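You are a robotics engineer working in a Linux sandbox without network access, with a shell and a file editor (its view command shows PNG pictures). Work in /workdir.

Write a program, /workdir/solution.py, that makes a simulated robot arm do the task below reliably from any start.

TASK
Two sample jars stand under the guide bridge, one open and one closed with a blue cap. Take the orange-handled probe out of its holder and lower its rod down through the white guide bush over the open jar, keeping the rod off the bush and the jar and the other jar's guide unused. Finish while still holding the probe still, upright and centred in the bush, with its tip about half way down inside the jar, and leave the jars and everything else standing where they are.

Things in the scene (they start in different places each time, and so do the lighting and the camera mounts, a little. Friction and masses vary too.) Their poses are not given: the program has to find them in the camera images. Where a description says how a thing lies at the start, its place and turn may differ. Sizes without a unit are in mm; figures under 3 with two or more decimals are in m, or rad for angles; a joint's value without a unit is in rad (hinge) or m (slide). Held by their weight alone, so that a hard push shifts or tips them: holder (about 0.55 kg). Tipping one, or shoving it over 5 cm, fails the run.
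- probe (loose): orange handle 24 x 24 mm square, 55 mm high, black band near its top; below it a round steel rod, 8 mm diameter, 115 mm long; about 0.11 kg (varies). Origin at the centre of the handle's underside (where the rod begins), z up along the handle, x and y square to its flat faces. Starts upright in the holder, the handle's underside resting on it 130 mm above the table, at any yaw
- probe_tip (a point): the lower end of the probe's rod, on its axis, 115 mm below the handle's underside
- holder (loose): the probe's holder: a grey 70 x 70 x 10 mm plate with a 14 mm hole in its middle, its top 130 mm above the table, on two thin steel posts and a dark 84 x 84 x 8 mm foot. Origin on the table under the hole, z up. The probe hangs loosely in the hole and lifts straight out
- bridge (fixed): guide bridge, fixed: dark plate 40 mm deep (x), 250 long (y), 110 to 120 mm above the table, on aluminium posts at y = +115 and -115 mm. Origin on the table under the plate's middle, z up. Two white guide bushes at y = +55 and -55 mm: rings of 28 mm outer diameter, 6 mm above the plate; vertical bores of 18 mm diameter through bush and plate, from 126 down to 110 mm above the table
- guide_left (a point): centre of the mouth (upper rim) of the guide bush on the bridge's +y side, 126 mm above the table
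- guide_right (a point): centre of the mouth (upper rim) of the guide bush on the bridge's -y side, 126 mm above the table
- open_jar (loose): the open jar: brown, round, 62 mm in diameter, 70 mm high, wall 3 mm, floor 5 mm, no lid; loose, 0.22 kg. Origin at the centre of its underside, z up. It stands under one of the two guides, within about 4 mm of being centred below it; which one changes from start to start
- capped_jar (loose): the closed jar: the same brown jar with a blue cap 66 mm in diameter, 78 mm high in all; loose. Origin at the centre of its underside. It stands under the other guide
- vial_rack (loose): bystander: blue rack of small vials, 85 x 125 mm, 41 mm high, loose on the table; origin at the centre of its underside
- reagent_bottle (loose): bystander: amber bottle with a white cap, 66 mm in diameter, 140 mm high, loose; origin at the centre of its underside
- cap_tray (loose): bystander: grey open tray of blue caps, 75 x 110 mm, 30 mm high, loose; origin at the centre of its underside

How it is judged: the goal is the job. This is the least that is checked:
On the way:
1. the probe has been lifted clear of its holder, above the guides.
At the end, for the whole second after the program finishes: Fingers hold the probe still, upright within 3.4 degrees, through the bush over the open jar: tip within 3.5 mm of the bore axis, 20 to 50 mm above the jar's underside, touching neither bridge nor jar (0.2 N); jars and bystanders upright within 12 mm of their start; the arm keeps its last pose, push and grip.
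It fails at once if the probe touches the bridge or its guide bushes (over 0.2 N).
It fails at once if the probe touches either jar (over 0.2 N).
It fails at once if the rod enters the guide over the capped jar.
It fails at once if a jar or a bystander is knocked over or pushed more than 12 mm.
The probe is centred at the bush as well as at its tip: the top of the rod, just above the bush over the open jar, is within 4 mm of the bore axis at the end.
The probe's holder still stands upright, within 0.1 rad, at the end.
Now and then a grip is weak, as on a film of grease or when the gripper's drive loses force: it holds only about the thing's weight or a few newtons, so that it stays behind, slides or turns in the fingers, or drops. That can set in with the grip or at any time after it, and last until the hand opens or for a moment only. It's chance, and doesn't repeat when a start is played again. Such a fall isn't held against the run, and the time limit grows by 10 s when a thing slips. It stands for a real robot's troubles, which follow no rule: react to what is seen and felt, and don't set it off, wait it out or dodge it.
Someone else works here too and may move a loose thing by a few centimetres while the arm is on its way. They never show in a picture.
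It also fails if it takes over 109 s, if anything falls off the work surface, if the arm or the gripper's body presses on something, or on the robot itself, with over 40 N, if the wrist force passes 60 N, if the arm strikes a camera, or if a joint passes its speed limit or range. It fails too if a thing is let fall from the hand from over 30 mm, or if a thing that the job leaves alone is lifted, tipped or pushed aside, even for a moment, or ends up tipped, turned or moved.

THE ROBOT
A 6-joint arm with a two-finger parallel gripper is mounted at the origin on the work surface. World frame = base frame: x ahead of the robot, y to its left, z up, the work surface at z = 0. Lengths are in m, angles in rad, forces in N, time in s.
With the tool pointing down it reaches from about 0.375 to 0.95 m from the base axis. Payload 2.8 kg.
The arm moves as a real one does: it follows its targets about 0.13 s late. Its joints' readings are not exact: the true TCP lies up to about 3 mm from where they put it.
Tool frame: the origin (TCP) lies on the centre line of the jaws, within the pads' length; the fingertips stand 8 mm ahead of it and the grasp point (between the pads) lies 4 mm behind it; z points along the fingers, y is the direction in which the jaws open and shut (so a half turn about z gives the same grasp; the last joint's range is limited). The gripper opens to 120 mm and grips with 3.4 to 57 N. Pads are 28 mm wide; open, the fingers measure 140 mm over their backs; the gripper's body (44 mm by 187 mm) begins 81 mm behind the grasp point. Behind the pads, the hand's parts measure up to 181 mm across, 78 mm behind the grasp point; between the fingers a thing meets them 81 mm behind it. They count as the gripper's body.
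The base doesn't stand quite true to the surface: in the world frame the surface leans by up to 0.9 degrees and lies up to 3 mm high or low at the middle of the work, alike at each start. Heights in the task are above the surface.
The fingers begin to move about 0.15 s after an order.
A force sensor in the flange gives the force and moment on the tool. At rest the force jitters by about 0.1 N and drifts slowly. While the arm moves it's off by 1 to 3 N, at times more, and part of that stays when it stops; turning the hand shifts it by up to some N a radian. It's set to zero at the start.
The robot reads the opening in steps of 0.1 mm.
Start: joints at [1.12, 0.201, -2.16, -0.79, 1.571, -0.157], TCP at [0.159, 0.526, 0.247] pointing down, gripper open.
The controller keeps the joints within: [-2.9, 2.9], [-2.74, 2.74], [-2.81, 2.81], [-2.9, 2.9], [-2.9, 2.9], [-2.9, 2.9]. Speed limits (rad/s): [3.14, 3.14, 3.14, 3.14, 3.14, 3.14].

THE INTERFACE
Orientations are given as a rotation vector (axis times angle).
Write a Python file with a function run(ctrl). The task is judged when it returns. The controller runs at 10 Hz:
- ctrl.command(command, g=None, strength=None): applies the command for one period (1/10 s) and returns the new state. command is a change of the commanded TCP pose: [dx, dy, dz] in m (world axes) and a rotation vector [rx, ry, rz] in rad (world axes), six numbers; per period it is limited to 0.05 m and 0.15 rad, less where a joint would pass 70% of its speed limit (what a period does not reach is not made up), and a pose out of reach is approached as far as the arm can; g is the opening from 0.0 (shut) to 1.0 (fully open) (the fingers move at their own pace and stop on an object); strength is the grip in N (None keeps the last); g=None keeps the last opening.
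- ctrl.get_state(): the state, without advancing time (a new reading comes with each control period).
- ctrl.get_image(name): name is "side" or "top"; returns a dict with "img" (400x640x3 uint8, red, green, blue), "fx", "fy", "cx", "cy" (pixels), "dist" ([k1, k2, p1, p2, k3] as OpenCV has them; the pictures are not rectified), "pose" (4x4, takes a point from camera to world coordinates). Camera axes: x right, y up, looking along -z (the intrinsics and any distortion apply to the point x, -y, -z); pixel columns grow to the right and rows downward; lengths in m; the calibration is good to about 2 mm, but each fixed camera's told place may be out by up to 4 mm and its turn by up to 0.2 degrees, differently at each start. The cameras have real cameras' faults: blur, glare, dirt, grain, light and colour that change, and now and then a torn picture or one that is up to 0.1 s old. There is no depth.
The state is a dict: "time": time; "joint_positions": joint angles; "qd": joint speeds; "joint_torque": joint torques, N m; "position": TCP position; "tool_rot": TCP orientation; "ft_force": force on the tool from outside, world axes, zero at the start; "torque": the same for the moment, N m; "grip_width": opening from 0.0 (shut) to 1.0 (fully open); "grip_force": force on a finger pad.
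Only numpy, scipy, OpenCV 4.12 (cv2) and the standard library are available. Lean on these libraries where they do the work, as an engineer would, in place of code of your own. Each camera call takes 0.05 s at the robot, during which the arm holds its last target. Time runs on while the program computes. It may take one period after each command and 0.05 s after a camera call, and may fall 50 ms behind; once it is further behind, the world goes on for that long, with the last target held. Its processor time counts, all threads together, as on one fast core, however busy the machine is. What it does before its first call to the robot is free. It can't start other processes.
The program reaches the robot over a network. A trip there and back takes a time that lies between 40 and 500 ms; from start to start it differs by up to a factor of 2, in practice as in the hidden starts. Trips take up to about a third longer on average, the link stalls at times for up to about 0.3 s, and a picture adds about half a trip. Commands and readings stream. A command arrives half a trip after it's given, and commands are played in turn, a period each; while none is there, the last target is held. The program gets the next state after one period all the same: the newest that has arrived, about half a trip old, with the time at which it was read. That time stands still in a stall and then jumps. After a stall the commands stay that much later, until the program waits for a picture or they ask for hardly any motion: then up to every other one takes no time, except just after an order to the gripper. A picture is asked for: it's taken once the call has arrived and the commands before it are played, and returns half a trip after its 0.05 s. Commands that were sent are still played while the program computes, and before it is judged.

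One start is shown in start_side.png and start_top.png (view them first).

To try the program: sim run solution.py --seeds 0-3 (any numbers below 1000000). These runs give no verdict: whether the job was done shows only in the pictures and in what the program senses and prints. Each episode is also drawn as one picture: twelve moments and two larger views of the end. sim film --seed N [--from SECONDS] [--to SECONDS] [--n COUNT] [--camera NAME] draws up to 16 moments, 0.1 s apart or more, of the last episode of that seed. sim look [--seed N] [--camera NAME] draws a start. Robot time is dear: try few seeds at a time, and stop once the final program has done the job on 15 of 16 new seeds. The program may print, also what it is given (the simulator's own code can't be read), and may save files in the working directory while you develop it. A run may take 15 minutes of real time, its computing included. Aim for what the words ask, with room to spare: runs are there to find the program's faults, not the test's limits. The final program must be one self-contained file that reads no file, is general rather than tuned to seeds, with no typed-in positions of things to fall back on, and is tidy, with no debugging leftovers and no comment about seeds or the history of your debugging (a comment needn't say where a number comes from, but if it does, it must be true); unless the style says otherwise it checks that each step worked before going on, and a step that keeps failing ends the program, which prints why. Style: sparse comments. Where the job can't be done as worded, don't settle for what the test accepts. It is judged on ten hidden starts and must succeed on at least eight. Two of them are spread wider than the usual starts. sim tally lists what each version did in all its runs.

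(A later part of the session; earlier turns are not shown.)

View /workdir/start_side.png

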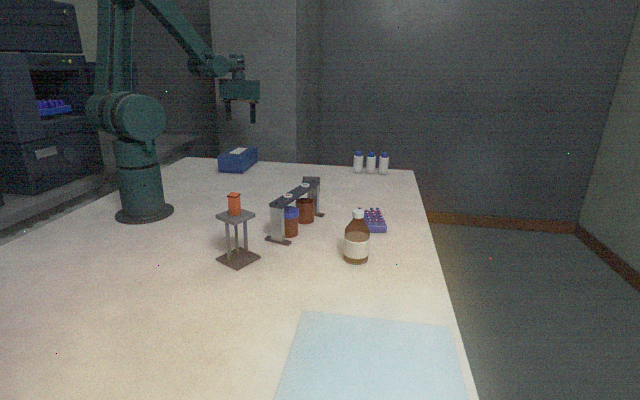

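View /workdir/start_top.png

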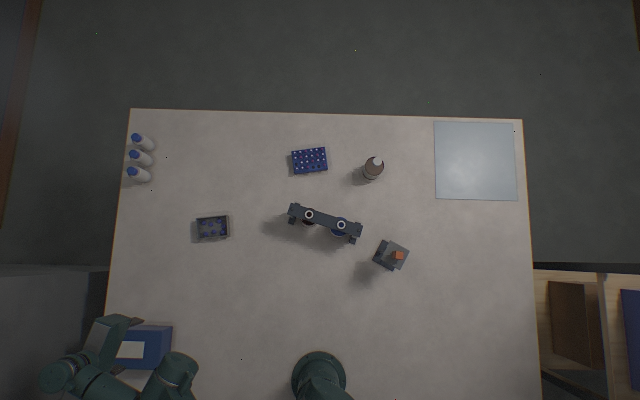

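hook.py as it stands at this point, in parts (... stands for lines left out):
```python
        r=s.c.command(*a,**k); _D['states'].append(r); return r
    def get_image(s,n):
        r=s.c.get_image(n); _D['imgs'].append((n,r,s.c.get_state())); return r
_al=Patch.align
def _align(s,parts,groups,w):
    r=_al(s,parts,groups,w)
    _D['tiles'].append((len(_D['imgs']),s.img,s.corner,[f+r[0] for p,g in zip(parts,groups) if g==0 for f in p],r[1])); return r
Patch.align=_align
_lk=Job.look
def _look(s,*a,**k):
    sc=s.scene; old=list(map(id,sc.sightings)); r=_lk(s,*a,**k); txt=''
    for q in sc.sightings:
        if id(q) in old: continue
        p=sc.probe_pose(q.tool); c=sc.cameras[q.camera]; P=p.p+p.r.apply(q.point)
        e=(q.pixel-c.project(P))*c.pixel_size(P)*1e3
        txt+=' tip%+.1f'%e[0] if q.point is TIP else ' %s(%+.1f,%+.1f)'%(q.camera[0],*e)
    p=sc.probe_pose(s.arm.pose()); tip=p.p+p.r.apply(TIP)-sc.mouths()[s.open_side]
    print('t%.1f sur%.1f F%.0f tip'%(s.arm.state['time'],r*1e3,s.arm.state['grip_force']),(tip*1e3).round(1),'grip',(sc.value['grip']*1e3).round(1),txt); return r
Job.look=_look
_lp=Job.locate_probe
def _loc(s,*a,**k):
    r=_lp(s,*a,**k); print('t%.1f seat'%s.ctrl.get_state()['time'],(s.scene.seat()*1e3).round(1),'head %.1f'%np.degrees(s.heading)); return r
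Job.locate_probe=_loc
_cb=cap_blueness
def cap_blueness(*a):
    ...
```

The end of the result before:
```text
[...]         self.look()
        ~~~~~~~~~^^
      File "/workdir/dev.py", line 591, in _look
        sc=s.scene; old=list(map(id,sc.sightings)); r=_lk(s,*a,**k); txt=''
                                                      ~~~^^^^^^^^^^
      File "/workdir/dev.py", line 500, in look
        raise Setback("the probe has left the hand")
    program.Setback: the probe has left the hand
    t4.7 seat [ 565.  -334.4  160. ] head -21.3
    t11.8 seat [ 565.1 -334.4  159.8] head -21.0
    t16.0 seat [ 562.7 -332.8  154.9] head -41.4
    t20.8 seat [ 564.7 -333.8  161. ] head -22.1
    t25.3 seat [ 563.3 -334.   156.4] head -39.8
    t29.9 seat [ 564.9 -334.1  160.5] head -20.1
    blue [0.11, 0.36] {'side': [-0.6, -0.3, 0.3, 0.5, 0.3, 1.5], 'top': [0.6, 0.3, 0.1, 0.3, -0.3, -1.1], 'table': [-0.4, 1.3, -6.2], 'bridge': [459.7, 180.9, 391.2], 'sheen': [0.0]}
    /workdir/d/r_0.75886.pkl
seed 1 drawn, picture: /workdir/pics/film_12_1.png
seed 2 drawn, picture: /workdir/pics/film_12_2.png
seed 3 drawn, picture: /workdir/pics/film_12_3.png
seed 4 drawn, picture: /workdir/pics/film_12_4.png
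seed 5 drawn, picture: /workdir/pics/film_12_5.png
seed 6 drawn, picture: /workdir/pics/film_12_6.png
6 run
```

```bash
cd /workdir; for f in 0.75742 0.75327 0.75886 0.74157; do python3 tiles.py d/r_$f.pkl; cp o.png o_$f.png; done
python3 -c "
from u import *
cv2.imwrite('o.png',np.vstack([cv2.imread('o_%s.png'%f)[:440] for f in '0.75742 0.75327 0.75886 0.74157'.split()]))
np.set_printoptions(precision=2,suppress=True)
rows=[]
for f in '0.75742 0.75327 0.75886'.split():
  D=pickle.load(open('d/r_%s.pkl'%f,'rb'))
  rows.append(np.hstack([crop(r['img'],proj(r,s['position'])[0],70,70,5) for n,r,s in D['imgs'][6:11]]))
cv2.imwrite('side.png',np.vstack(rows))
for f,a,b in (('0.73740',14.8,19),('0.74157',15.8,22),('0.75886',30,34)):
  D=pickle.load(open('d/r_%s.pkl'%f,'rb')); print(f)
  for s in D['states']:
    if a<s['time']<b: print('%.1f w%.1f F%.1f'%(s['time'],s['grip_width']*120,s['grip_force']),s['ft_force'])
"
```

View /workdir/o.png

View /workdir/side.png

```text
0.73740
14.9 w96.0 F0.0 [-1.94 -2.14 -1.73]
14.9 w96.0 F0.0 [-1.85 -2.44 -1.59]
14.9 w96.0 F0.0 [-1.85 -2.44 -1.59]
15.1 w96.0 F0.0 [-1.98 -2.86 -1.71]
15.2 w96.0 F0.0 [-1.64 -2.88 -1.63]
15.4 w96.0 F0.0 [-1.79 -2.79 -1.6 ]
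15.5 w96.0 F0.0 [-1.71 -2.92 -1.85]
15.6 w84.5 F0.0 [-1.51 -2.87 -1.6 ]
15.6 w69.5 F0.0 [-1.4  -2.71 -1.43]
15.7 w41.6 F0.0 [-1.32 -2.79 -1.69]
15.9 w23.8 F39.8 [-0.88 -3.16 -2.03]
16.0 w23.8 F39.8 [-1.13 -3.41 -1.19]
16.1 w23.8 F39.8 [-0.79 -3.49 -1.48]
17.6 w23.8 F39.8 [-1.02 -3.26 -1.32]
17.7 w23.8 F39.8 [-1.13 -3.52 -1.27]
17.8 w23.8 F39.8 [-1.19 -3.18 -1.5 ]
17.9 w23.8 F39.8 [-1.31 -3.29 -1.46]
18.0 w23.8 F39.8 [-0.97 -3.3  -1.38]
18.1 w23.8 F39.8 [-1.7  -3.45  2.9 ]
18.2 w23.8 F39.8 [-2.96 -2.59  9.94]
18.3 w23.8 F39.8 [-3.59 -1.84 13.08]
18.4 w23.8 F39.9 [-3.89 -2.12 12.6 ]
18.5 w23.8 F39.8 [-4.17 -1.7  11.16]
18.6 w23.8 F39.8 [-0.  -3.5  2.2]
18.7 w23.8 F39.8 [-1.37 -1.77 -4.67]
18.8 w23.8 F39.8 [-0.72 -2.5  -2.46]
18.9 w23.8 F39.8 [-1.44 -2.53 -1.63]
0.74157
15.9 w96.0 F0.0 [ 4.42 -6.93 -2.03]
16.0 w96.0 F0.0 [ 4.52 -6.89 -2.  ]
16.1 w96.0 F0.0 [ 4.59 -7.03 -2.15]
16.2 w96.0 F0.0 [ 4.46 -6.87 -2.15]
16.3 w96.0 F0.0 [ 4.75 -7.31 -2.33]
16.4 w96.0 F0.0 [ 4.94 -7.41 -2.3 ]
16.5 w78.4 F0.0 [ 4.94 -7.44 -2.17]
16.6 w51.0 F0.0 [ 4.77 -7.18 -2.17]
16.7 w25.1 F0.4 [ 5.92 -6.99 -1.42]
16.8 w23.8 F40.0 [ 4.45 -7.74 -0.72]
16.9 w23.8 F40.0 [ 4.4  -7.78 -0.84]
17.0 w23.8 F40.0 [ 4.28 -7.64 -0.54]
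17.1 w23.8 F40.0 [ 4.21 -7.7  -0.59]
17.2 w23.8 F40.0 [ 4.31 -7.72 -0.66]
17.3 w23.8 F40.0 [ 4.49 -7.56 -0.67]
17.4 w23.8 F40.0 [ 4.23 -7.63 -0.61]
17.5 w23.8 F40.0 [ 4.36 -7.59 -0.94]
17.6 w23.8 F40.0 [ 4.4  -7.7  -1.03]
17.7 w23.8 F40.0 [ 4.28 -7.69 -0.79]
19.4 w23.9 F5.7 [ 4.45 -7.54 -1.13]
19.5 w23.8 F40.0 [ 4.31 -7.68 -1.03]
19.6 w23.8 F40.0 [ 4.48 -7.6  -1.2 ]
19.7 w23.8 F40.0 [ 4.61 -7.6  -0.94]
19.8 w23.8 F40.0 [ 4.74 -7.82 -1.12]
19.9 w23.8 F40.0 [ 4.72 -7.73 -1.06]
20.0 w23.8 F40.0 [ 5.09 -8.48 -0.28]
20.1 w23.8 F40.0 [ 4.13 -8.5   1.89]
20.2 w23.8 F40.0 [ 4.52 -8.25  3.21]
20.3 w23.8 F40.0 [ 4.09 -8.55  3.18]
20.4 w23.8 F40.0 [ 5.2  -7.28 -4.25]
20.5 w23.8 F40.0 [ 6.56 -8.01 -3.79]
20.6 w23.8 F40.0 [ 5.29 -6.4  -3.73]
20.7 w23.8 F40.0 [ 5.52 -8.59 -3.14]
20.8 w23.8 F40.0 [ 4.21 -7.4  -3.16]
20.8 w23.8 F40.0 [ 5.15 -7.43 -2.96]
20.9 w23.8 F40.0 [ 5.07 -7.49 -2.84]
21.1 w23.8 F40.0 [ 5.28 -7.76 -3.12]
21.2 w23.8 F40.0 [ 5.48 -7.81 -2.97]
0.75886
30.1 w96.0 F0.0 [-0.35 -6.2  -2.28]
30.2 w96.0 F0.0 [-0.43 -6.04 -2.06]
30.3 w96.0 F0.0 [-0.32 -6.28 -2.  ]
30.4 w96.0 F0.0 [-0.53 -6.32 -1.94]
30.5 w96.0 F0.0 [-0.71 -6.35 -1.76]
30.6 w80.4 F0.0 [-0.47 -6.27 -2.29]
30.7 w53.4 F0.0 [-0.48 -6.11 -2.13]
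30.8 w28.0 F39.9 [ 0.03 -6.03 -2.62]
30.8 w28.0 F39.9 [ 0.03 -6.03 -2.62]
31.0 w28.0 F39.9 [-0.24 -5.84 -1.72]
31.0 w28.0 F39.9 [-0.24 -5.84 -1.72]
31.1 w28.0 F39.9 [-0.74 -5.93 -1.67]
31.2 w28.0 F39.9 [-0.4  -6.04 -1.62]
31.4 w28.0 F39.9 [-0.7  -5.86 -1.57]
31.5 w28.0 F39.9 [-0.58 -6.   -1.6 ]
31.6 w28.0 F39.9 [-0.54 -5.94 -1.49]
31.7 w28.0 F39.9 [-0.87 -5.98 -1.66]
31.8 w28.0 F39.9 [-0.75 -6.   -1.47]
```

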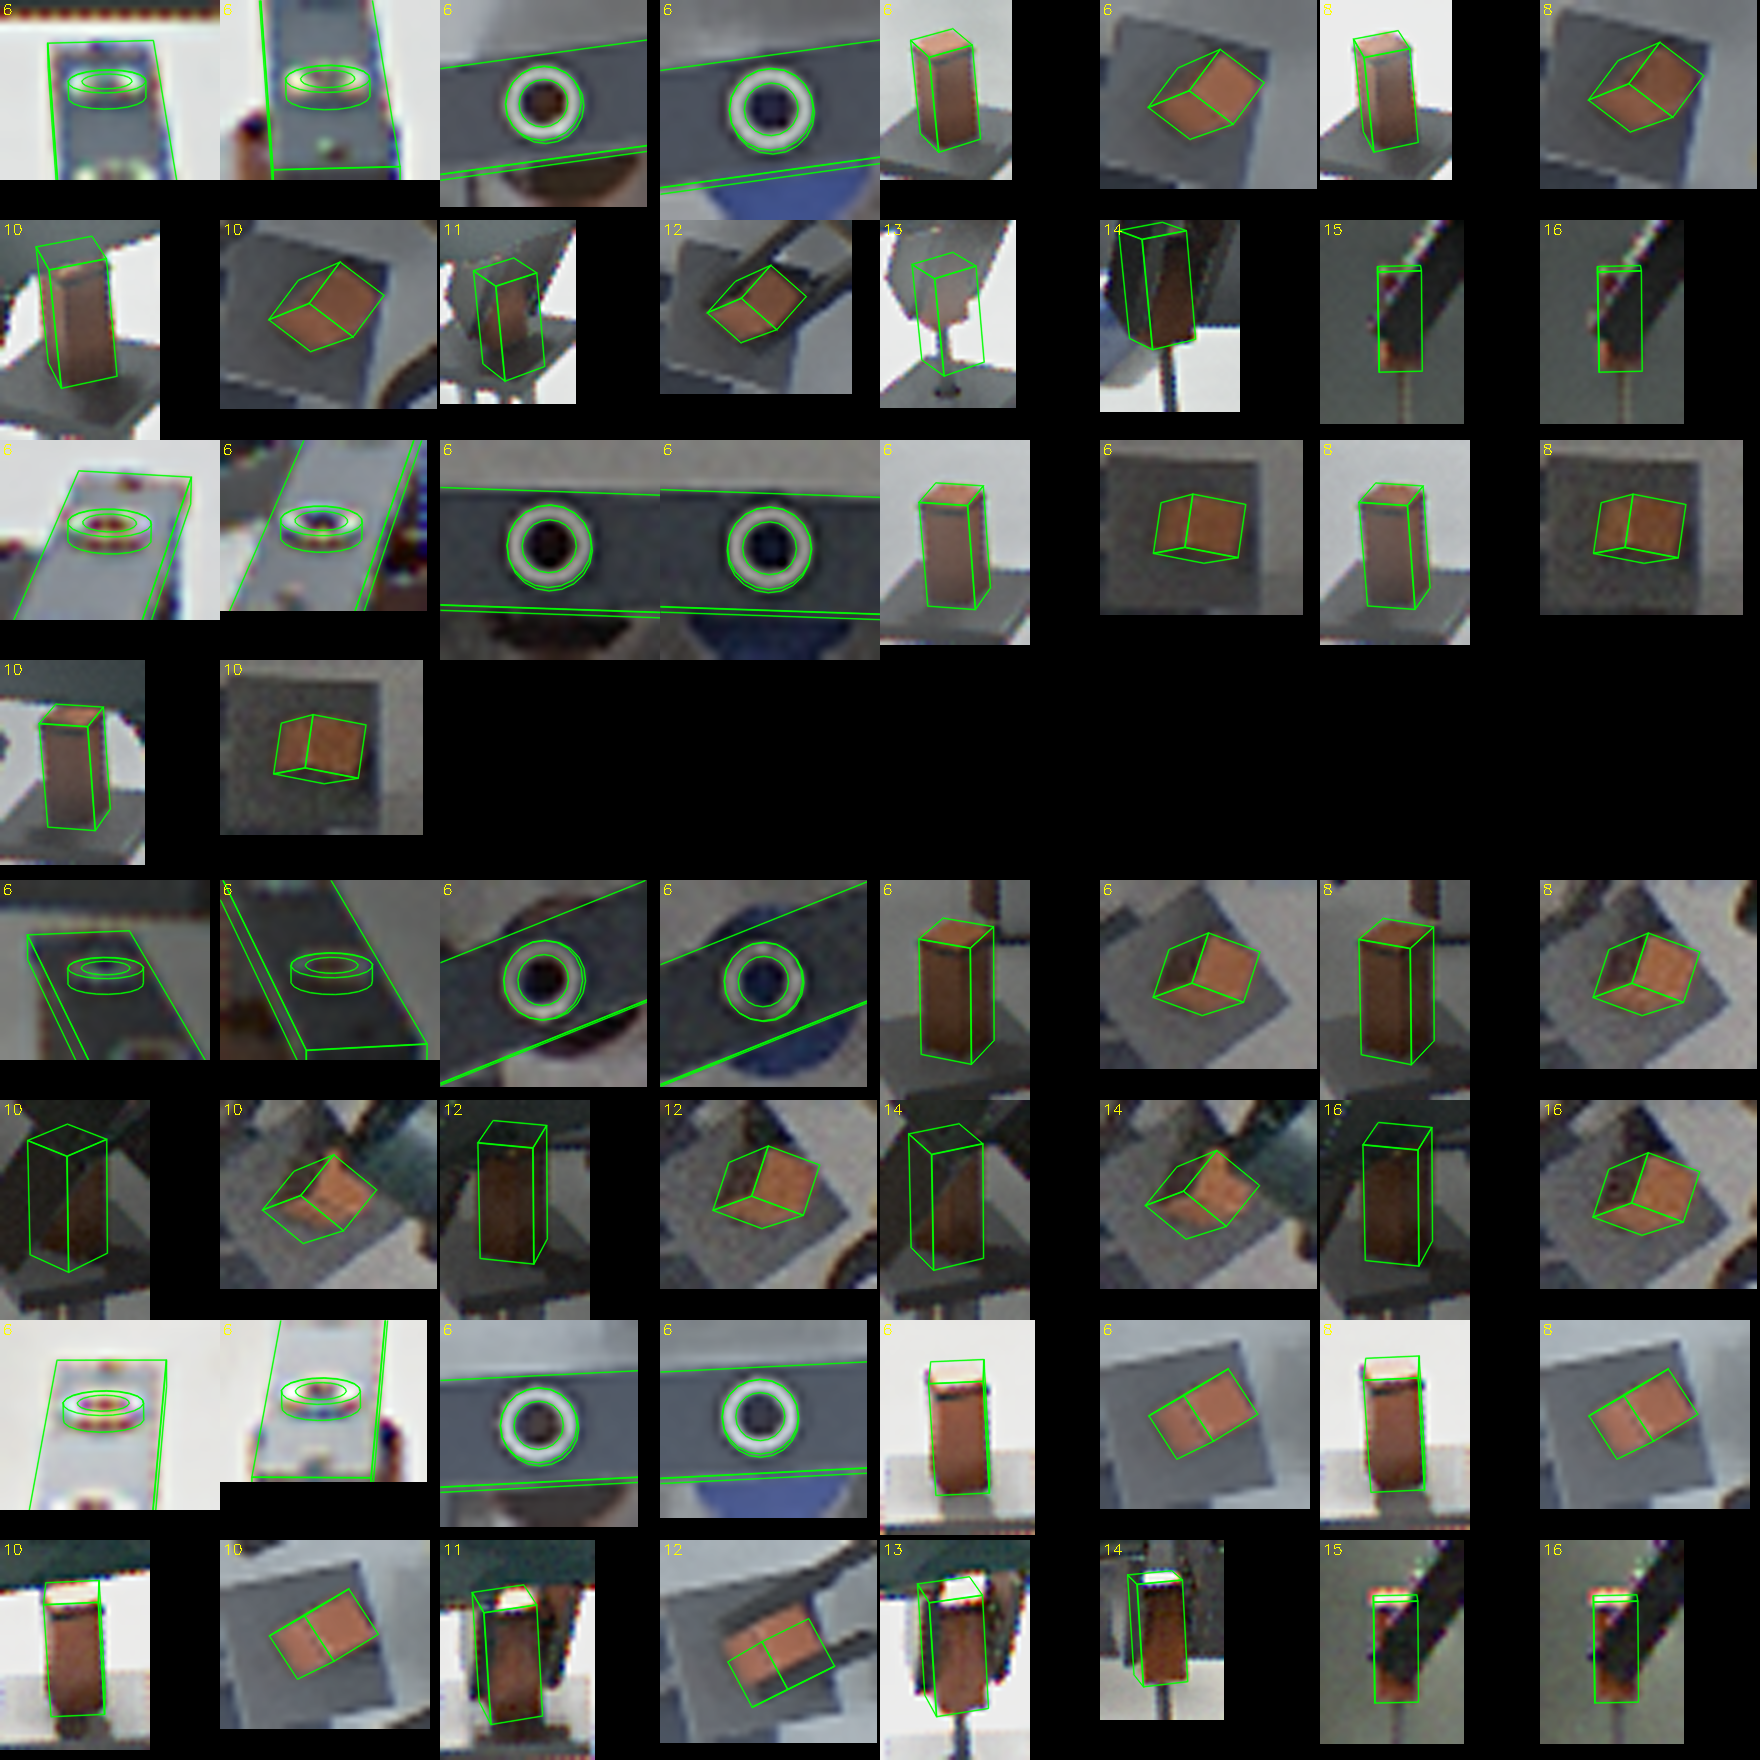

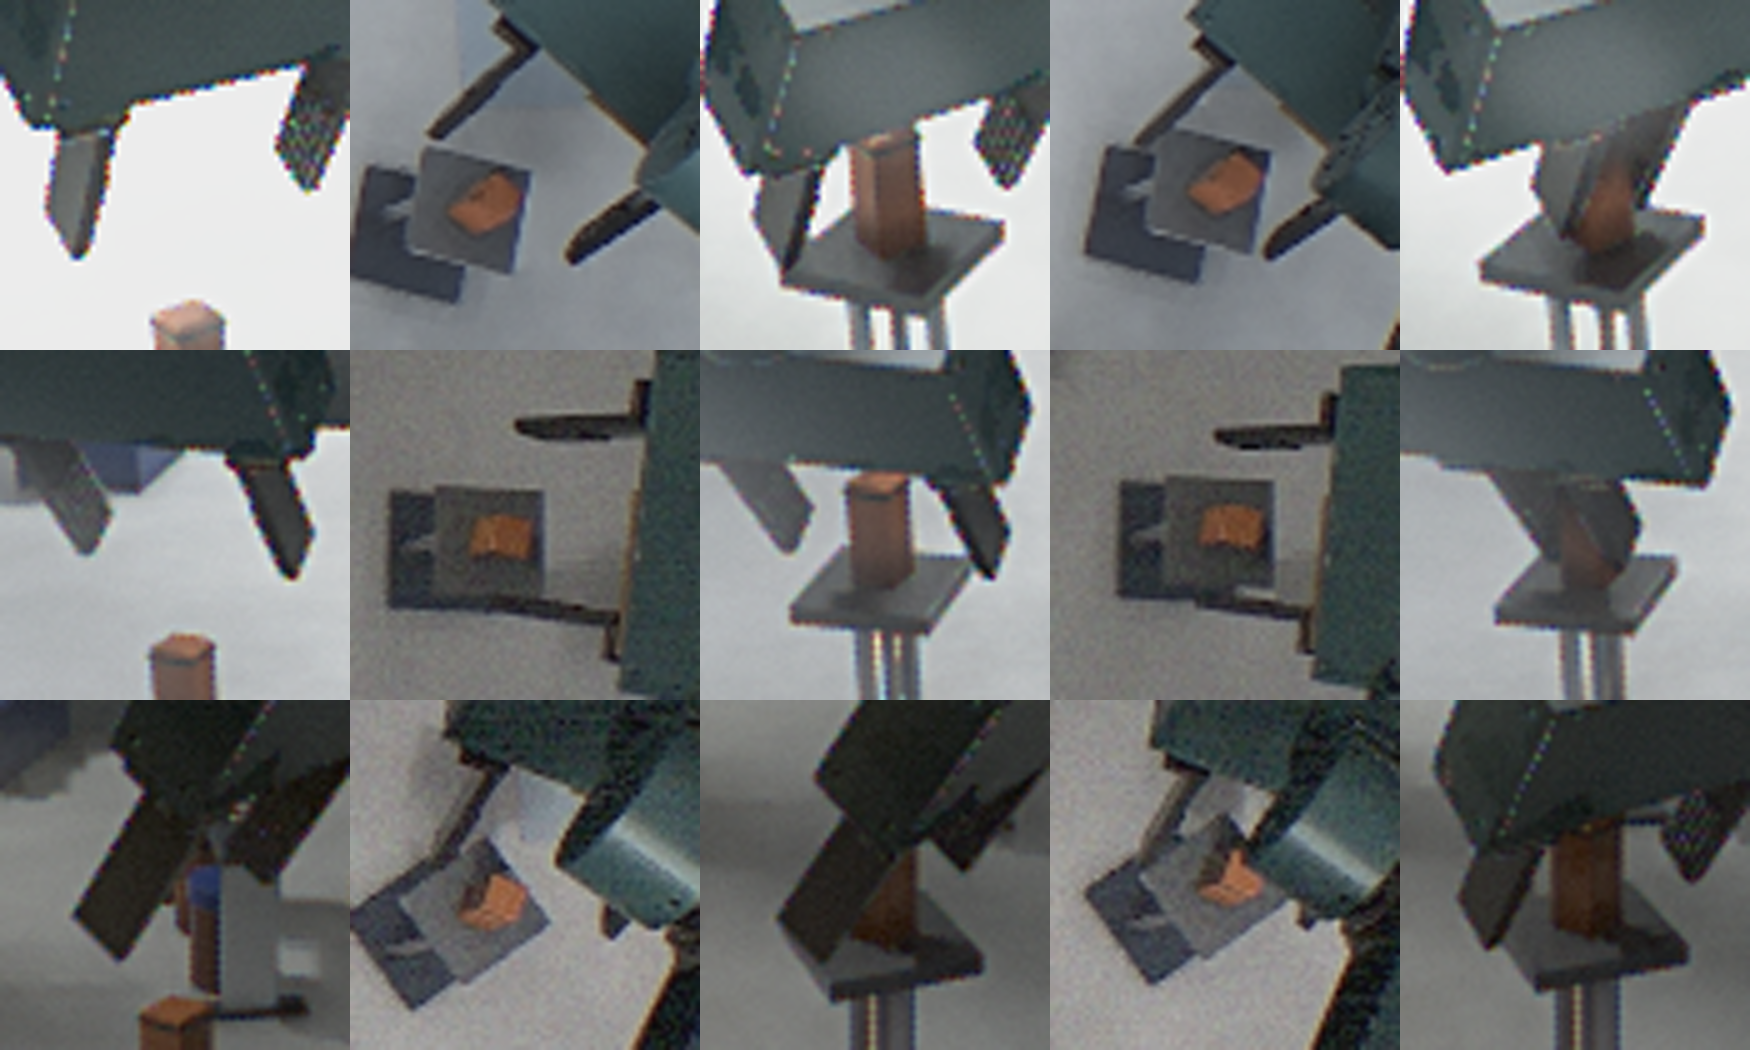

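```bash
cd /workdir; cat > ed.py <<'E'
s=open('solution.py').read()
def between(a,b,new):
    global s
    i=s.index(a); j=s.index(b,i) if b else len(s); s=s[:i]+new+s[j:]
def rep(a,b):
    global s
    assert s.count(a)==1,a; s=s.replace(a,b)
between('SLANT =','COLOUR_W','''SLANT = Rot.from_rotvec([0, 0.6, 0]) * Rot.from_rotvec([np.pi, 0, 0])
GRASP_POINT = np.array([0, 0, -0.004])
STROKE = 0.120
OPEN_WIDTH = 0.100
GRIP_FORCE, MAX_GRIP_FORCE, WEAK_GRIP_FORCE = 45.0, 57.0, 20.0
# Leaning this way, the arm leaves the top view free and the side camera sees any turn in the jaws.
VIEW_HEADING = -0.65
HOVER = 0.08
LIFT = 0.16
MAX_SLIDE = 0.012
ATTEMPTS = 4
LAST_REGRIP_TIME = 68.0

''')
rep('"camera pixel point tool")','"camera pixel sigma point tool grip", defaults=[None])')
rep('''def at_level(p, z):
    return np.array([p[0], p[1], z])
''','''def place(pose, points):
    return pose.p + pose.r.apply(points)
''')
between('    def mismatch','def find_bushes','''    def mismatch(self, parts, weights, coloured):
        """Draw parts (lists of faces, nearest part first) in the shades that fit best.

        The first row of weights is brightness; the others are hues, which only one part may have.
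        """
        clear, layers, stiffness, owner = np.ones(self.used.shape), [], [], []
        for index, part in enumerate(parts):
            faces = [self.cover(face) * clear for face in part]
            layers += [sum(faces)] + faces
            stiffness += [1e-3] + [0.5] * len(faces)
            owner += [index] * (len(faces) + 1)
            clear = np.clip(clear - sum(faces), 0, 1)
        basis = blur(np.dstack(layers + [clear]), 0.7)[self.used]
        wanted = (self.img - self.background * blur(clear, 0.7)[..., None])[self.used] @ weights.T
        normal = basis.T @ basis + np.diag(stiffness + [1e-3])
        grey = 100 * np.diag(np.array(owner + [coloured]) != coloured)
        return np.concatenate([basis @ np.linalg.solve(normal + grey * (row > 0), basis.T @ values) - values
                               for row, values in enumerate(wanted.T)])

    def align(self, parts, start, weights, coloured=0):
        """Slide the drawing to its best place; returns the shift and the cost."""
        def residual(x):
            moved = [[face + start + x for face in part] for part in parts]
            return np.r_[self.mismatch(moved, weights, coloured), 2 * x]

        fit = least_squares(residual, np.zeros(2), loss="soft_l1", f_scale=10, ftol=1e-4, max_nfev=12)
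        return start + fit.x, fit.cost


''')
between('def measure_bush','def spot_bushes','''def measure_bush(camera, img, mouth, bridge, shift):
    foot = camera.disc(mouth - UP * 0.006, 0.014)
    rim = camera.disc(mouth, 0.014)
    wall = cv2.convexHull(np.float32(np.r_[foot, rim]))[:, 0].astype(float)
    plate = camera.box(Pose(bridge.p + UP * 0.115, bridge.r), [0.020, 0.125, 0.005])
    parts = [[camera.disc(mouth, 0.009)], [rim], [wall], plate]
    return camera.project(mouth) + Patch(img, wall + shift, 3).align(parts, shift, GREY_WEIGHTS)[0]


''')
between('def spot_handle','# ---------------------------------------------------------------- scene','''def spot_handle(camera, img, pose, outline, reach, ceiling=-np.inf):
    """Whole-pixel shift that lays the outlined part of the handle on orange, and the contrast there."""
    inner, outer = Patch(img, outline, 0), Patch(img, outline, reach)
    shape = blur(sum(map(inner.cover, camera.box(pose, HANDLE))), 0.7)
    wanted = inner.pixels[..., 1] > ceiling
    shape = np.float32((shape - shape[wanted].mean()) * wanted)
    contrast = cv2.matchTemplate(np.maximum(orangeness(outer.img), -5), shape, cv2.TM_CCORR) / np.sum(shape ** 2)
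    _, best, _, where = cv2.minMaxLoc(contrast)
    return np.array(where, float) - reach, best


def measure_standing(cameras, imgs, centre):
    """The free handle's middle in each picture, and its yaw."""
    angles = np.radians(np.arange(0, 90, 10))
    pixels, cost = {}, 0
    for name, camera in cameras.items():
        outline = np.vstack([camera.disc(centre + UP * z, 0.017) for z in (-HANDLE[2], HANDLE[2])])
        shift, _ = spot_handle(camera, imgs[name], Pose(centre, yaw(0)), outline, 7)
        patch = Patch(imgs[name], outline + shift, 3)
        patch.fill_background(patch.outside > 1.5)
        fits = [patch.align([camera.box(Pose(centre, yaw(a)), HANDLE)], shift, COLOUR_WEIGHTS) for a in angles]
        pixels[name] = [camera.project(centre) + found for found, _ in fits]
        cost = cost + np.log([c for _, c in fits])
    best = np.argmin(cost)
    before, at, after = cost.take([best - 1, best, best + 1], mode="wrap")
    angle = angles[best] + angles[1] * 0.5 * (before - after) / (before - 2 * at + after)
    return {name: found[best] for name, found in pixels.items()}, angle


def measure_held(camera, img, backdrop, probe, tool, foot_only):
    """The pixel of the handle's middle between the fingers, and the handle's contrast.

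    From the side the hand shades and hides much of the handle, so only its foot is used.
    """
    if foot_only:
        outline = np.vstack(camera.box(Pose(place(probe, -UP * 0.020), probe.r), [0.012, 0.012, 0.0075]))
        shift, contrast = spot_handle(camera, img, probe, outline, 14, outline[:, 1].min())
    else:
        outline = np.vstack(camera.box(probe, HANDLE))
        shift, contrast = spot_handle(camera, img, probe, outline, 5)
    near = np.sign((camera.eye - tool.p) @ tool.r.apply([0, 1, 0]))
    fingers = [camera.box(Pose(place(tool, [0, 0.0165 * s, -0.037]), tool.r), [0.014, 0.0045, 0.045])
               for s in (near, -near)]
    parts = [fingers[0], camera.box(probe, HANDLE), fingers[1]]
    patch = Patch(img, outline + shift, 3)
    hidden = sum(patch.cover(face + shift) for part in parts for face in part)
    patch.fill_background(cv2.dilate(hidden, np.ones((5, 5))) < 0.5, backdrop)
    return camera.project(probe.p) + patch.align(parts, shift, COLOUR_WEIGHTS, coloured=1)[0], contrast


def measure_rod(img, backdrop, ends, radius):
    """Column corrections to the two expected ends of a stretch of rod, and their uncertainties."""
    rows = np.arange(np.ceil(ends[0, 1]), ends[1, 1])
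    along = (rows - ends[0, 1]) / (ends[1, 1] - ends[0, 1])
    middle = (ends[0, 0] + along * (ends[1, 0] - ends[0, 0]))[:, None]
    cols = middle.round() + np.arange(-15, 16)
    grid = np.dstack(np.broadcast_arrays(cols, rows[:, None]))
    seen, empty = ((sample(a, grid) @ GREY_WEIGHTS[0]).reshape(cols.shape) + 1 for a in (img, backdrop))
    empty = empty * np.median(seen / empty, axis=1, keepdims=True)
    empty = empty + median_filter(seen - empty, (1, 13), mode="nearest")

    step, reach = 0.1, 120
    offsets = np.arange(-reach, reach + 1) * step
    cover = np.clip(0.5 + (radius - abs(cols - middle - offsets[:, None, None])) / 1.5, 0, 1)
    rest = seen - empty * (1 - cover)
    shade = cv2.blur(np.sum(rest * cover, 2) / np.sum(cover ** 2, 2), (5, 1))
    row_cost = np.sqrt(100 + (rest - cover * shade[..., None]) ** 2).sum(2)

    lines = np.mgrid[-25:26, -reach:reach + 1].reshape(2, -1).T
    path = np.rint(lines @ [1 - along, along]).astype(int) + reach
    cost = row_cost[path, np.arange(len(rows))].sum(1)
    belief = softmax(-cost / 8)
    mean = belief @ lines
    return mean * step, np.sqrt(belief @ (lines - mean) ** 2) * step


''')
rep('from scipy.optimize','from scipy.ndimage import median_filter\nfrom scipy.optimize')
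rep('as Rot\n','as Rot\nfrom scipy.special import softmax\n')
between('        "sheen"','    }','')
rep('return Pose(back.apply(grip[:3]),','return Pose(GRASP_POINT + back.apply(grip[:3]),')
rep('Pose(tool.p + tool.r.apply(grip.p), tool.r * grip.r)','Pose(place(tool, grip.p), tool.r * grip.r)')
between('    def fit(self, tool)','        def residual(x):\n            self.value','''    def misfit(self, sighting):
        """How far a sighting lies from the model, across and up the picture, less its own uncertainty."""
        camera, point = self.cameras[sighting.camera], place(self.probe_pose(sighting.tool), sighting.point)
        return (abs(sighting.pixel - camera.project(point)) - 2 * sighting.sigma) * camera.pixel_size(point)

    def forget_grip(self):
        """Tie the sightings so far to the grip as it was, so that they go on fixing only the cameras."""
        self.sightings = [s._replace(grip=s.grip or self.grip()) for s in self.sightings]

    def fit(self, tool):
        """Refit everything; the arm is not exact, so sightings from near this tool pose count most."""
        spread = np.concatenate(list(self.SPREAD.values()))
        cuts = np.cumsum([len(s) for s in self.SPREAD.values()])[:-1]
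        data = {}
        for name in CAMERAS:
            pixels = list(self.bush_pixels[name]) + ([self.seat_pixels[name]] if self.seat_pixels else [])
            sigmas = [[0.12, 0.12], [0.12, 0.12], [0.25, 0.25]][:len(pixels)]
            points, places, turns = [], [], []
            for s in (s for s in self.sightings if s.camera == name):
                remoteness = 2 * np.linalg.norm(s.tool.p - tool.p) + 0.3 * (s.tool.r * tool.r.inv()).magnitude()
                pixels.append(s.pixel)
                sigmas.append(np.hypot(s.sigma, remoteness))
                points.append(s.point)
                places.append(place(s.tool, place(s.grip, s.point)) if s.grip else s.tool.p)
                turns.append(np.zeros((3, 3)) if s.grip else s.tool.r.as_matrix())
            data[name] = (np.array(pixels), 1 / np.array(sigmas), np.reshape(points, (-1, 3)),
                          np.reshape(places, (-1, 3)), np.reshape(turns, (-1, 3, 3)))

''')
between('class Arm:',None,'''class Arm:
    def __init__(self, ctrl):
        self.ctrl = ctrl
        self.state = ctrl.get_state()
        self.target = self.pose()

    def pose(self):
        return Pose(np.array(self.state["position"]), Rot.from_rotvec(self.state["tool_rot"]))

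    def width(self):
        return self.state["grip_width"] * STROKE

    def holding(self):
        return abs(self.width() - 2 * HANDLE[1]) < 0.004

    def weak(self):
        return self.state["grip_force"] < WEAK_GRIP_FORCE

    def step(self, pose, **gripper):
        change = np.r_[pose.p - self.target.p, (pose.r * self.target.r.inv()).as_rotvec()]
        self.state = self.ctrl.command(change, **gripper)
        self.target = pose

    def move(self, goal, speed=0.3, force_limit=25.0):
        """A smooth straight move that stops when it meets resistance."""
        start, force = self.target, np.array(self.state["ft_force"])
        shift, turn = goal.p - start.p, (goal.r * start.r.inv()).as_rotvec()
        length = np.linalg.norm(shift)
        seconds = max(1.57 * length / speed, np.sqrt(length / 0.1), np.linalg.norm(turn) / 0.8, 0.2)
        for share in (1 - np.cos(np.linspace(0, np.pi, int(seconds * 10) + 2)[1:])) / 2:
            self.step(Pose(start.p + shift * share, Rot.from_rotvec(turn * share) * start.r))
            if np.linalg.norm(self.state["ft_force"] - force) > force_limit:
                raise Setback("the hand met resistance")

    def shift(self, offset, **limits):
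        self.move(Pose(self.target.p + offset, self.target.r), **limits)

    def settle(self):
        for waited in range(25):
            before = self.state
            self.step(self.target)
            moved = np.linalg.norm(self.state["position"] - before["position"])
            near = np.linalg.norm(self.state["position"] - self.target.p) < 0.0006
            if self.state["time"] > before["time"] and moved < 0.0005 and (near or waited > 7):
                return

    def open_jaws(self):
        for _ in range(25):
            self.step(self.target, g=OPEN_WIDTH / STROKE)
            if abs(self.width() - OPEN_WIDTH) < 0.003:
                return
        raise Failure("the gripper does not open")

    def close_jaws(self):
        for width in (0.07, 0.045, 0.036, 0.032, 0.028, 0.025, 0.022, 0.018):
            self.step(self.target, g=width / STROKE, strength=10.0)
        for waited in range(15):
            self.step(self.target, g=0.0, strength=GRIP_FORCE)
            if waited > 2 and not self.weak():
                return


# ---------------------------------------------------------------- the job

def retry(step, tries=3):
    for _ in range(tries):
        try:
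            return step()
        except Setback as setback:
            reason = str(setback)
    raise Failure(reason)


class Job:
    def __init__(self, ctrl):
        self.ctrl = ctrl
        self.arm = Arm(ctrl)
        self.scene = self.backdrop = self.open_side = self.heading = None
        self.grasp = None  # where the hand closed, for as long as the rod is still in the holder
        self.slips = 0

    def picture(self, name):
        img = np.float32(self.ctrl.get_image(name)["img"])
        self.arm.state = self.ctrl.get_state()
        return img

    def survey(self):
        """Find the bridge, the open jar and the probe while the arm is out of the way."""
        shots = {name: [self.ctrl.get_image(name) for _ in range(3)] for name in CAMERAS}
        cameras = {name: Camera(shots[name][0]) for name in CAMERAS}
        self.backdrop = {}
        for name in CAMERAS:
            stack = np.float32([shot["img"] for shot in shots[name]])
            levels = stack.mean((1, 2, 3), keepdims=True)
            self.backdrop[name] = np.median(stack * (levels.mean() / levels), 0)
        scene = self.scene = Scene(cameras)
        right, left = sorted(find_bushes(cameras["top"], self.backdrop["top"]), key=lambda p: p[1])
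        scene.value["bridge"] = np.r_[(left + right) / 2, np.arctan2(right[0] - left[0], left[1] - right[1])]
        for name, camera in cameras.items():
            img, mouths = self.backdrop[name], scene.mouths()
            shift = spot_bushes(camera, img, mouths)
            scene.bush_pixels[name] = [measure_bush(camera, img, m, scene.bridge(), shift) for m in mouths]
        scene.fit(self.arm.pose())
        blue = [cap_blueness(cameras["top"], self.backdrop["top"], m - UP * BUSH_HEIGHT) for m in scene.mouths()]
        if abs(blue[0] - blue[1]) < 0.04:
            raise Setback("cannot tell which jar is the open one")
        self.open_side = int(np.argmin(blue))
        self.locate_probe(self.backdrop)

    def locate_probe(self, imgs=None):
        scene = self.scene
        imgs = imgs or {name: self.picture(name) for name in CAMERAS}
        centre = find_handle(scene.cameras, imgs, SEAT_HEIGHT)
        scene.seat_pixels, angle = measure_standing(scene.cameras, imgs, centre)
        scene.value["seat"] = centre[:2]
        scene.fit(self.arm.pose())
        if self.heading is None:
            self.heading = np.arctan2(centre[1], centre[0]) - 0.9
        self.heading += (angle - self.heading + np.pi / 4) % (np.pi / 2) - np.pi / 4

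    def sight(self, name):
        """What one new picture shows of the held probe."""
        scene = self.scene
        img, camera, tool = self.picture(name), scene.cameras[name], self.arm.pose()
        if not self.arm.holding():
            raise Setback("the probe has left the hand")
        probe = scene.probe_pose(tool)
        pixel, contrast = measure_held(camera, img, self.backdrop[name], probe, tool, name == "side")
        if contrast < MIN_CONTRAST:
            return []
        sigma = np.full(2, (0.3 if name == "side" else 0.12) + 2 / contrast)
        found = [Sighting(name, pixel, sigma, np.zeros(3), tool)]
        shift, size = pixel - camera.project(probe.p), camera.pixel_size(probe.p)
        clear = probe.p[2] - shift[1] * size - scene.above_table(probe.p[:2], 0.140)[2]
        if name == "side" and clear > 0.06:
            points = np.outer([0.035, min(clear, 0.137)], -UP)
            ends = camera.project(place(probe, points)) + shift
            offsets, doubts = measure_rod(img, self.backdrop[name], ends, ROD_RADIUS / size)
            found += [Sighting(name, end + [offset, 0], np.array([np.hypot(doubt, 0.1), np.inf]), point, tool)
                      for end, offset, doubt, point in zip(ends, offsets, doubts, points) if doubt < 0.8]
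        return found

    def register(self, names):
        """Measure the grip and the cameras afresh at this place."""
        self.arm.settle()
        for name in names:
            found = self.sight(name) or self.sight(name)
            if not found and name == "side":
                raise Setback("the held probe is not to be seen")
            self.scene.sightings += found
        self.scene.fit(self.arm.pose())

    def steady(self):
        """Check that the probe sits in the hand as before; if it has slipped, squeeze and follow it."""
        arm, scene = self.arm, self.scene
        arm.settle()
        for _ in range(2):
            found = self.sight("side")
            same = bool(found) and max(scene.misfit(s).max() for s in found) < 0.0008
            if same:
                break
        if not found:
            raise Setback("the held probe is not to be seen")
        if not same:
            print("the probe has shifted in the fingers")
            self.slips += 1
            scene.forget_grip()
            arm.step(arm.target, strength=MAX_GRIP_FORCE)
        scene.sightings += found
        scene.fit(arm.pose())
        unsafe = arm.weak() or self.slips > 2 or scene.value["grip"][2] < -MAX_SLIDE
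        if unsafe and arm.state["time"] < LAST_REGRIP_TIME:
            raise Setback("the grip does not hold")
        return same

    def over_seat(self, height):
        return self.scene.tool_pose(self.scene.seat() + self.scene.normal() * height, self.heading)

    def over_bush(self, tip_height):
        mouth = self.scene.mouths()[self.open_side]
        return self.scene.tool_pose(mouth + self.scene.normal() * (tip_height - TIP[2]), self.heading)

    def tip_offset(self):
        """The tip's height over the bush's mouth and its distance from the bore's axis."""
        scene = self.scene
        offset = place(scene.probe_pose(self.arm.pose()), TIP) - scene.mouths()[self.open_side]
        return offset @ scene.normal(), np.linalg.norm(np.cross(offset, scene.normal()))

    def approach(self):
        arm, goal = self.arm, self.over_seat(HOVER)
        middle = (arm.target.p + goal.p)[:2] / 2
        middle = np.r_[unit(middle) * max(np.linalg.norm(middle), 0.5), 0.28]
        half = Rot.from_rotvec((goal.r * arm.target.r.inv()).as_rotvec() / 2) * arm.target.r
        arm.step(arm.target, g=OPEN_WIDTH / STROKE)
        arm.move(Pose(middle, half), 0.45)
        arm.move(goal, 0.45)
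        arm.settle()
        arm.target = arm.pose()  # the first reading was not quite the controller's target

    def seat_shift(self):
        """How far the handle now stands from its seat, seen from above."""
        camera, seat = self.scene.cameras["top"], Pose(self.scene.seat(), yaw(self.heading))
        shift, contrast = spot_handle(camera, self.picture("top"), seat, np.vstack(camera.box(seat, HANDLE)), 10)
        return np.linalg.norm(shift) * camera.pixel_size(seat.p) if contrast > MIN_CONTRAST else np.inf

    def pick(self):
        arm, scene = self.arm, self.scene
        scene.forget_grip()
        scene.value["grip"] = np.zeros(5)
        self.slips = 0
        retry(self.locate_probe)
        arm.move(self.over_seat(HOVER))
        arm.move(self.over_seat(0.002), force_limit=8)
        if self.seat_shift() > 0.008:
            raise Setback("the probe has been moved")
        self.grasp = arm.target
        arm.close_jaws()
        if abs(arm.width() - 2 * HANDLE[1]) > 0.0015 or arm.weak():
            raise Setback("the jaws did not close firmly on the handle's flats")
        self.register(["top"])
        pushed = (scene.probe_pose(arm.pose()).p - scene.seat()) * [1, 1, 0]
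        arm.shift(UP * 0.004 - np.clip(pushed, -0.005, 0.005))
        self.grasp = Pose(arm.target.p - UP * 0.004, arm.target.r)
        arm.shift(scene.normal() * 0.09)
        self.register(["side"])
        if arm.weak() or scene.value["grip"][2] < -MAX_SLIDE:
            raise Setback("the probe did not come up with the hand")
        arm.shift(scene.normal() * (LIFT - 0.094))
        self.grasp = None

    def insert(self):
        arm = self.arm
        self.heading = VIEW_HEADING
        arm.move(self.over_bush(0.04))
        self.scene.sightings = [s for s in self.scene.sightings if s.camera == "top"]
        self.register(["top", "side", "top"])
        for height in (0.012, -0.035, -FINAL_DEPTH):
            for _ in range(4):
                arm.move(self.over_bush(self.tip_offset()[0]))
                arm.move(self.over_bush(height), 0.07, force_limit=8)
                self.register(["top"])
                if self.steady() and self.tip_offset()[1] < 0.0012:
                    break
            else:
                raise Setback("the rod does not stay on the bush's axis")

    def put_back(self):
        """Stand the probe in the holder, if it is still in the hand, and let go of it."""
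        arm, scene = self.arm, self.scene
        arm.settle()
        if arm.holding() and self.grasp is None:
            arm.shift(scene.normal() * max(0.04 - self.tip_offset()[0], 0))
            arm.move(self.over_seat(LIFT - 0.01))
            self.register(["top"])
            scene.forget_grip()
            self.register(["side"])
            arm.move(self.over_seat(0.122))
            arm.move(self.over_seat(0.095), 0.03, force_limit=6)
            arm.move(self.over_seat(0.003), force_limit=8)
        elif arm.holding():
            slide = max(-scene.value["grip"][2], 0)
            arm.move(Pose(self.grasp.p + UP * slide, self.grasp.r))
        arm.settle()
        arm.open_jaws()
        self.grasp = None
        hover = self.over_seat(HOVER)
        arm.shift(UP * max(hover.p[2] - arm.target.p[2], 0))
        arm.move(hover)

    def do(self):
        retry(self.survey)
        retry(self.approach)
        for _ in range(ATTEMPTS):
            try:
                self.pick()
                self.insert()
                return
            except Setback as setback:
                reason = str(setback)
                print(f"starting over: {reason}")
            retry(self.put_back)
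        raise Failure(reason)


def run(ctrl):
    try:
        Job(ctrl).do()
        print("done: the probe is held in the open jar")
    except Failure as failure:
        print(f"giving up: {failure}")
''')
rep('GREY_WEIGHTS = np.array([[0.3, 0.5, 0.2]])\n','GREY_WEIGHTS = np.array([[0.3, 0.5, 0.2]])\nMIN_CONTRAST = 4.0\n')
open('solution.py','w').write(s)

s=open('hook.py').read()
between('_al=Patch','_lp=Job','''_al=Patch.align
def _align(s,parts,*a,**k):
    r=_al(s,parts,*a,**k)
    _D['tiles'].append((len(_D['imgs']),s.img,s.corner,[f+r[0] for p in ([parts[1]] if len(parts)==3 else parts) for f in p],r[1])); return r
Patch.align=_align
def _wrap(name):
    f=getattr(Job,name)
    def g(s,*a,**k):
        sc=s.scene; n=len(sc.sightings)
        try: return f(s,*a,**k)
        finally:
            txt=''
            for q in sc.sightings[n:]:
                c=sc.cameras[q.camera]; P=place(sc.probe_pose(q.tool),q.point); e=(q.pixel-c.project(P))*c.pixel_size(P)*1e3
                txt+=' rod%+.1f/%.2f'%(e[0],q.sigma[0]) if q.point.any() else ' %s(%+.1f,%+.1f)/%.2f'%(q.camera[0],*e,q.sigma[0])
            tip=place(sc.probe_pose(s.arm.pose()),TIP)-sc.mouths()[s.open_side]
            print('t%.1f %s F%.0f tip'%(s.arm.state['time'],name[:3],s.arm.state['grip_force']),(tip*1e3).round(1).tolist(),'grip',(sc.value['grip']*1e3).round(1).tolist(),txt)
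    setattr(Job,name,g)
_wrap('register');_wrap('steady')
''')
open('hook.py','w').write(s)
E
python3 ed.py; cat > off.py <<'E'
import sys,glob,pickle
from solution import *
np.set_printoptions(precision=1,suppress=True)
for f in sys.argv[1:]:
    D=pickle.load(open(f,'rb')); print(f)
    class C:
        i=0
        def get_image(s,n): s.i+=1; return D['imgs'][s.i-1][1]
        def get_state(s): return D['imgs'][max(s.i-1,0)][2]
    c=C(); j=Job(c); j.survey(); sc=j.scene; v=dict(D['value'])
    if v.pop('sheen',None) is not None: v['grip']=v['grip']-np.r_[SLANT.apply(GRASP_POINT),0,0]
    sc.value=v
    for n in CAMERAS: sc.cameras[n].correct(v[n])
    for i,(n,im,st) in enumerate(D['imgs']):
        if abs(st['grip_width']*120-24)>2: continue
        c.i=i; txt=''
        for q in j.sight(n):
            cam=sc.cameras[n]; P=place(sc.probe_pose(q.tool),q.point); e=(q.pixel-cam.project(P))*cam.pixel_size(P)*1e3
            txt+=' rod%+.1f/%.2f'%(e[0],q.sigma[0]) if q.point.any() else ' %s(%+.1f,%+.1f)/%.2f'%(n[0],*e,q.sigma[0])
        print(('\n' if n=='side' else '   |'),i+1,txt,end='')
    print()
E
python3 off.py d/r_*
```

```text
d/r_0.73740.pkl

 11  s(+0.2,-0.9)/0.46   | 12  t(-0.5,-0.5)/0.16
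 13  s(+0.4,-0.2)/0.42
 14  s(+1.6,-0.3)/0.41 rod+1.1/0.11 rod+0.6/0.12
 15  s(+0.2,+1.3)/0.37 rod+0.1/0.11 rod-0.1/0.11
 16  s(+0.5,+1.3)/0.39 rod+0.3/0.12 rod+0.2/0.11
 17  s(+0.2,-1.0)/0.35 rod+0.1/0.12 rod+1.1/0.14   | 18  t(-0.6,-0.3)/0.18
 19  s(+0.2,-1.2)/0.34 rod+0.0/0.11 rod+1.1/0.13   | 20  t(-0.6,-0.4)/0.18
 21  s(-0.0,-1.5)/0.35 rod+0.5/0.13 rod+0.3/0.12   | 22  t(-0.5,-0.2)/0.18
 23  s(-0.4,-1.0)/0.34 rod-0.1/0.12 rod-0.2/0.11   | 24  t(-0.4,-0.1)/0.18
 25  s(-0.2,-0.8)/0.35 rod-0.5/0.15 rod-0.7/0.16   | 26  t(-0.2,+0.0)/0.17
 27  s(-0.9,-1.0)/0.35   | 28  t(-0.2,-0.1)/0.17
d/r_0.74157.pkl

 11  s(+0.9,+0.4)/0.37   | 12  t(-2.8,+1.6)/0.16
 13  s(+1.0,+0.3)/0.36
 14  s(+1.9,-0.2)/0.34 rod+2.6/0.11 rod+2.6/0.11
 15  s(-0.2,+0.8)/0.35 rod+0.3/0.19 rod-0.3/0.23
 16  s(-0.0,+0.7)/0.35 rod+0.2/0.20 rod-0.1/0.24
 17  s(-0.2,-0.7)/0.33 rod-0.1/0.23 rod+0.1/0.38   | 18  t(-1.7,+0.0)/0.20
 19  s(-0.2,-0.9)/0.33 rod+0.0/0.25 rod+0.0/0.41   | 20  t(-1.7,+0.1)/0.20
 21  s(+0.0,-0.9)/0.33 rod-0.2/0.20 rod+0.5/0.13   | 22  t(-1.6,+0.2)/0.19
 23  s(+0.0,-0.3)/0.33 rod-0.6/0.23 rod+0.3/0.12   | 24  t(-1.2,+0.2)/0.19
 25  s(-0.3,+0.1)/0.33 rod-0.9/0.24 rod+0.4/0.13   | 26  t(-1.2,+0.3)/0.21
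 27  s(-0.6,-2.5)/0.33   | 28  t(-0.7,+0.5)/0.19
d/r_0.75327.pkl

 11  s(+6.0,-1.3)/0.49
d/r_0.75742.pkl

 11  s(+0.4,-1.6)/0.42   | 12  t(-2.9,+0.9)/0.17
 13  s(+1.5,-1.9)/0.47 rod+0.8/0.47 rod-19.2/0.18
 14  s(+0.1,-2.6)/0.40 rod+0.9/0.11 rod+0.6/0.11
 15  s(-2.1,+1.2)/0.39 rod+3.4/0.41 rod-0.5/0.16
 16  s(-2.1,+1.2)/0.38 rod+3.5/0.40 rod-0.5/0.16
 17  s(+0.6,-0.5)/0.34 rod-0.6/0.34 rod-0.9/0.17   | 18  t(-1.0,+0.8)/0.19
 19  s(+0.6,-0.6)/0.34 rod-0.8/0.36 rod-0.9/0.17   | 20  t(-1.0,+0.8)/0.19
 21  s(+0.6,+0.1)/0.33 rod+0.9/0.14 rod+0.4/0.15   | 22  t(+0.4,+0.9)/0.19
 23  s(+0.6,-0.4)/0.34 rod+1.1/0.15 rod+0.2/0.12   | 24  t(-0.2,+0.8)/0.20
 25  s(+0.4,-0.8)/0.33 rod+0.3/0.48 rod-0.3/0.18   | 26  t(-0.3,+0.9)/0.20
 27  s(-0.4,-1.7)/0.34   | 28  t(-0.3,+0.9)/0.19
d/r_0.75781.pkl

 11  s(+0.2,+1.4)/0.39   | 12  t(-2.8,+0.6)/0.15
 13  s(+0.4,-0.3)/0.36
 14  s(+1.0,+0.8)/0.35 rod+1.5/0.17 rod+1.2/0.12
 15  s(+1.2,+1.1)/0.36 rod-0.0/0.18 rod-0.2/0.13
 16  s(+1.4,+1.0)/0.36 rod+0.4/0.18 rod+0.1/0.13
 17  s(+0.9,+0.1)/0.33 rod-1.3/0.13 rod+1.1/0.13   | 18  t(-0.4,-0.6)/0.24
 19  s(+0.9,+0.1)/0.34 rod-1.3/0.14 rod+1.0/0.13   | 20  t(-0.4,-0.6)/0.24
 21  s(+0.8,-0.2)/0.35 rod-2.1/0.18 rod+1.6/0.12   | 22  t(-0.6,-0.5)/0.27
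 23  s(+0.7,-0.1)/0.34 rod-1.7/0.18 rod+1.6/0.12   | 24  t(-0.6,-0.6)/0.27
 25  s(+0.3,-0.2)/0.35 rod+0.0/0.15 rod+0.7/0.14   | 26  t(-0.3,-0.5)/0.28
 27  s(+0.5,-1.0)/0.34   | 28  t(+0.1,-0.1)/0.28
d/r_0.75886.pkl

d/r_0.77323.pkl

 11  s(+1.2,-25.9)/0.42   | 12  t(+0.2,+0.8)/0.17
 13  s(+1.7,-18.9)/0.39 rod-4.2/0.13 rod-13.0/0.29
 14  s(+0.6,+0.2)/0.36 rod+1.0/0.14 rod+3.3/0.27
 15  s(-0.1,+1.0)/0.37 rod+0.6/0.19 rod-0.3/0.15
 16  s(-0.3,+1.4)/0.37 rod+0.7/0.19 rod-0.2/0.15
 17  s(-0.4,-0.5)/0.35 rod+0.3/0.14 rod+0.5/0.11   | 18  t(+0.2,-0.3)/0.19
 19  s(-0.0,-0.2)/0.35 rod+0.2/0.13 rod+0.6/0.11   | 20  t(+0.2,-0.3)/0.18
 21  s(-0.0,-1.1)/0.35 rod+0.2/0.18 rod+0.5/0.15   | 22  t(-0.3,+0.3)/0.18
 23  s(-0.3,-0.3)/0.36 rod-0.2/0.15 rod+0.5/0.14   | 24  t(-0.4,+0.4)/0.18
 25  s(-0.2,-0.5)/0.36 rod-0.1/0.14 rod+0.1/0.15   | 26  t(+0.1,+0.4)/0.17
 27  s(-0.4,-1.4)/0.36   | 28  t(+0.4,+0.6)/0.16
```

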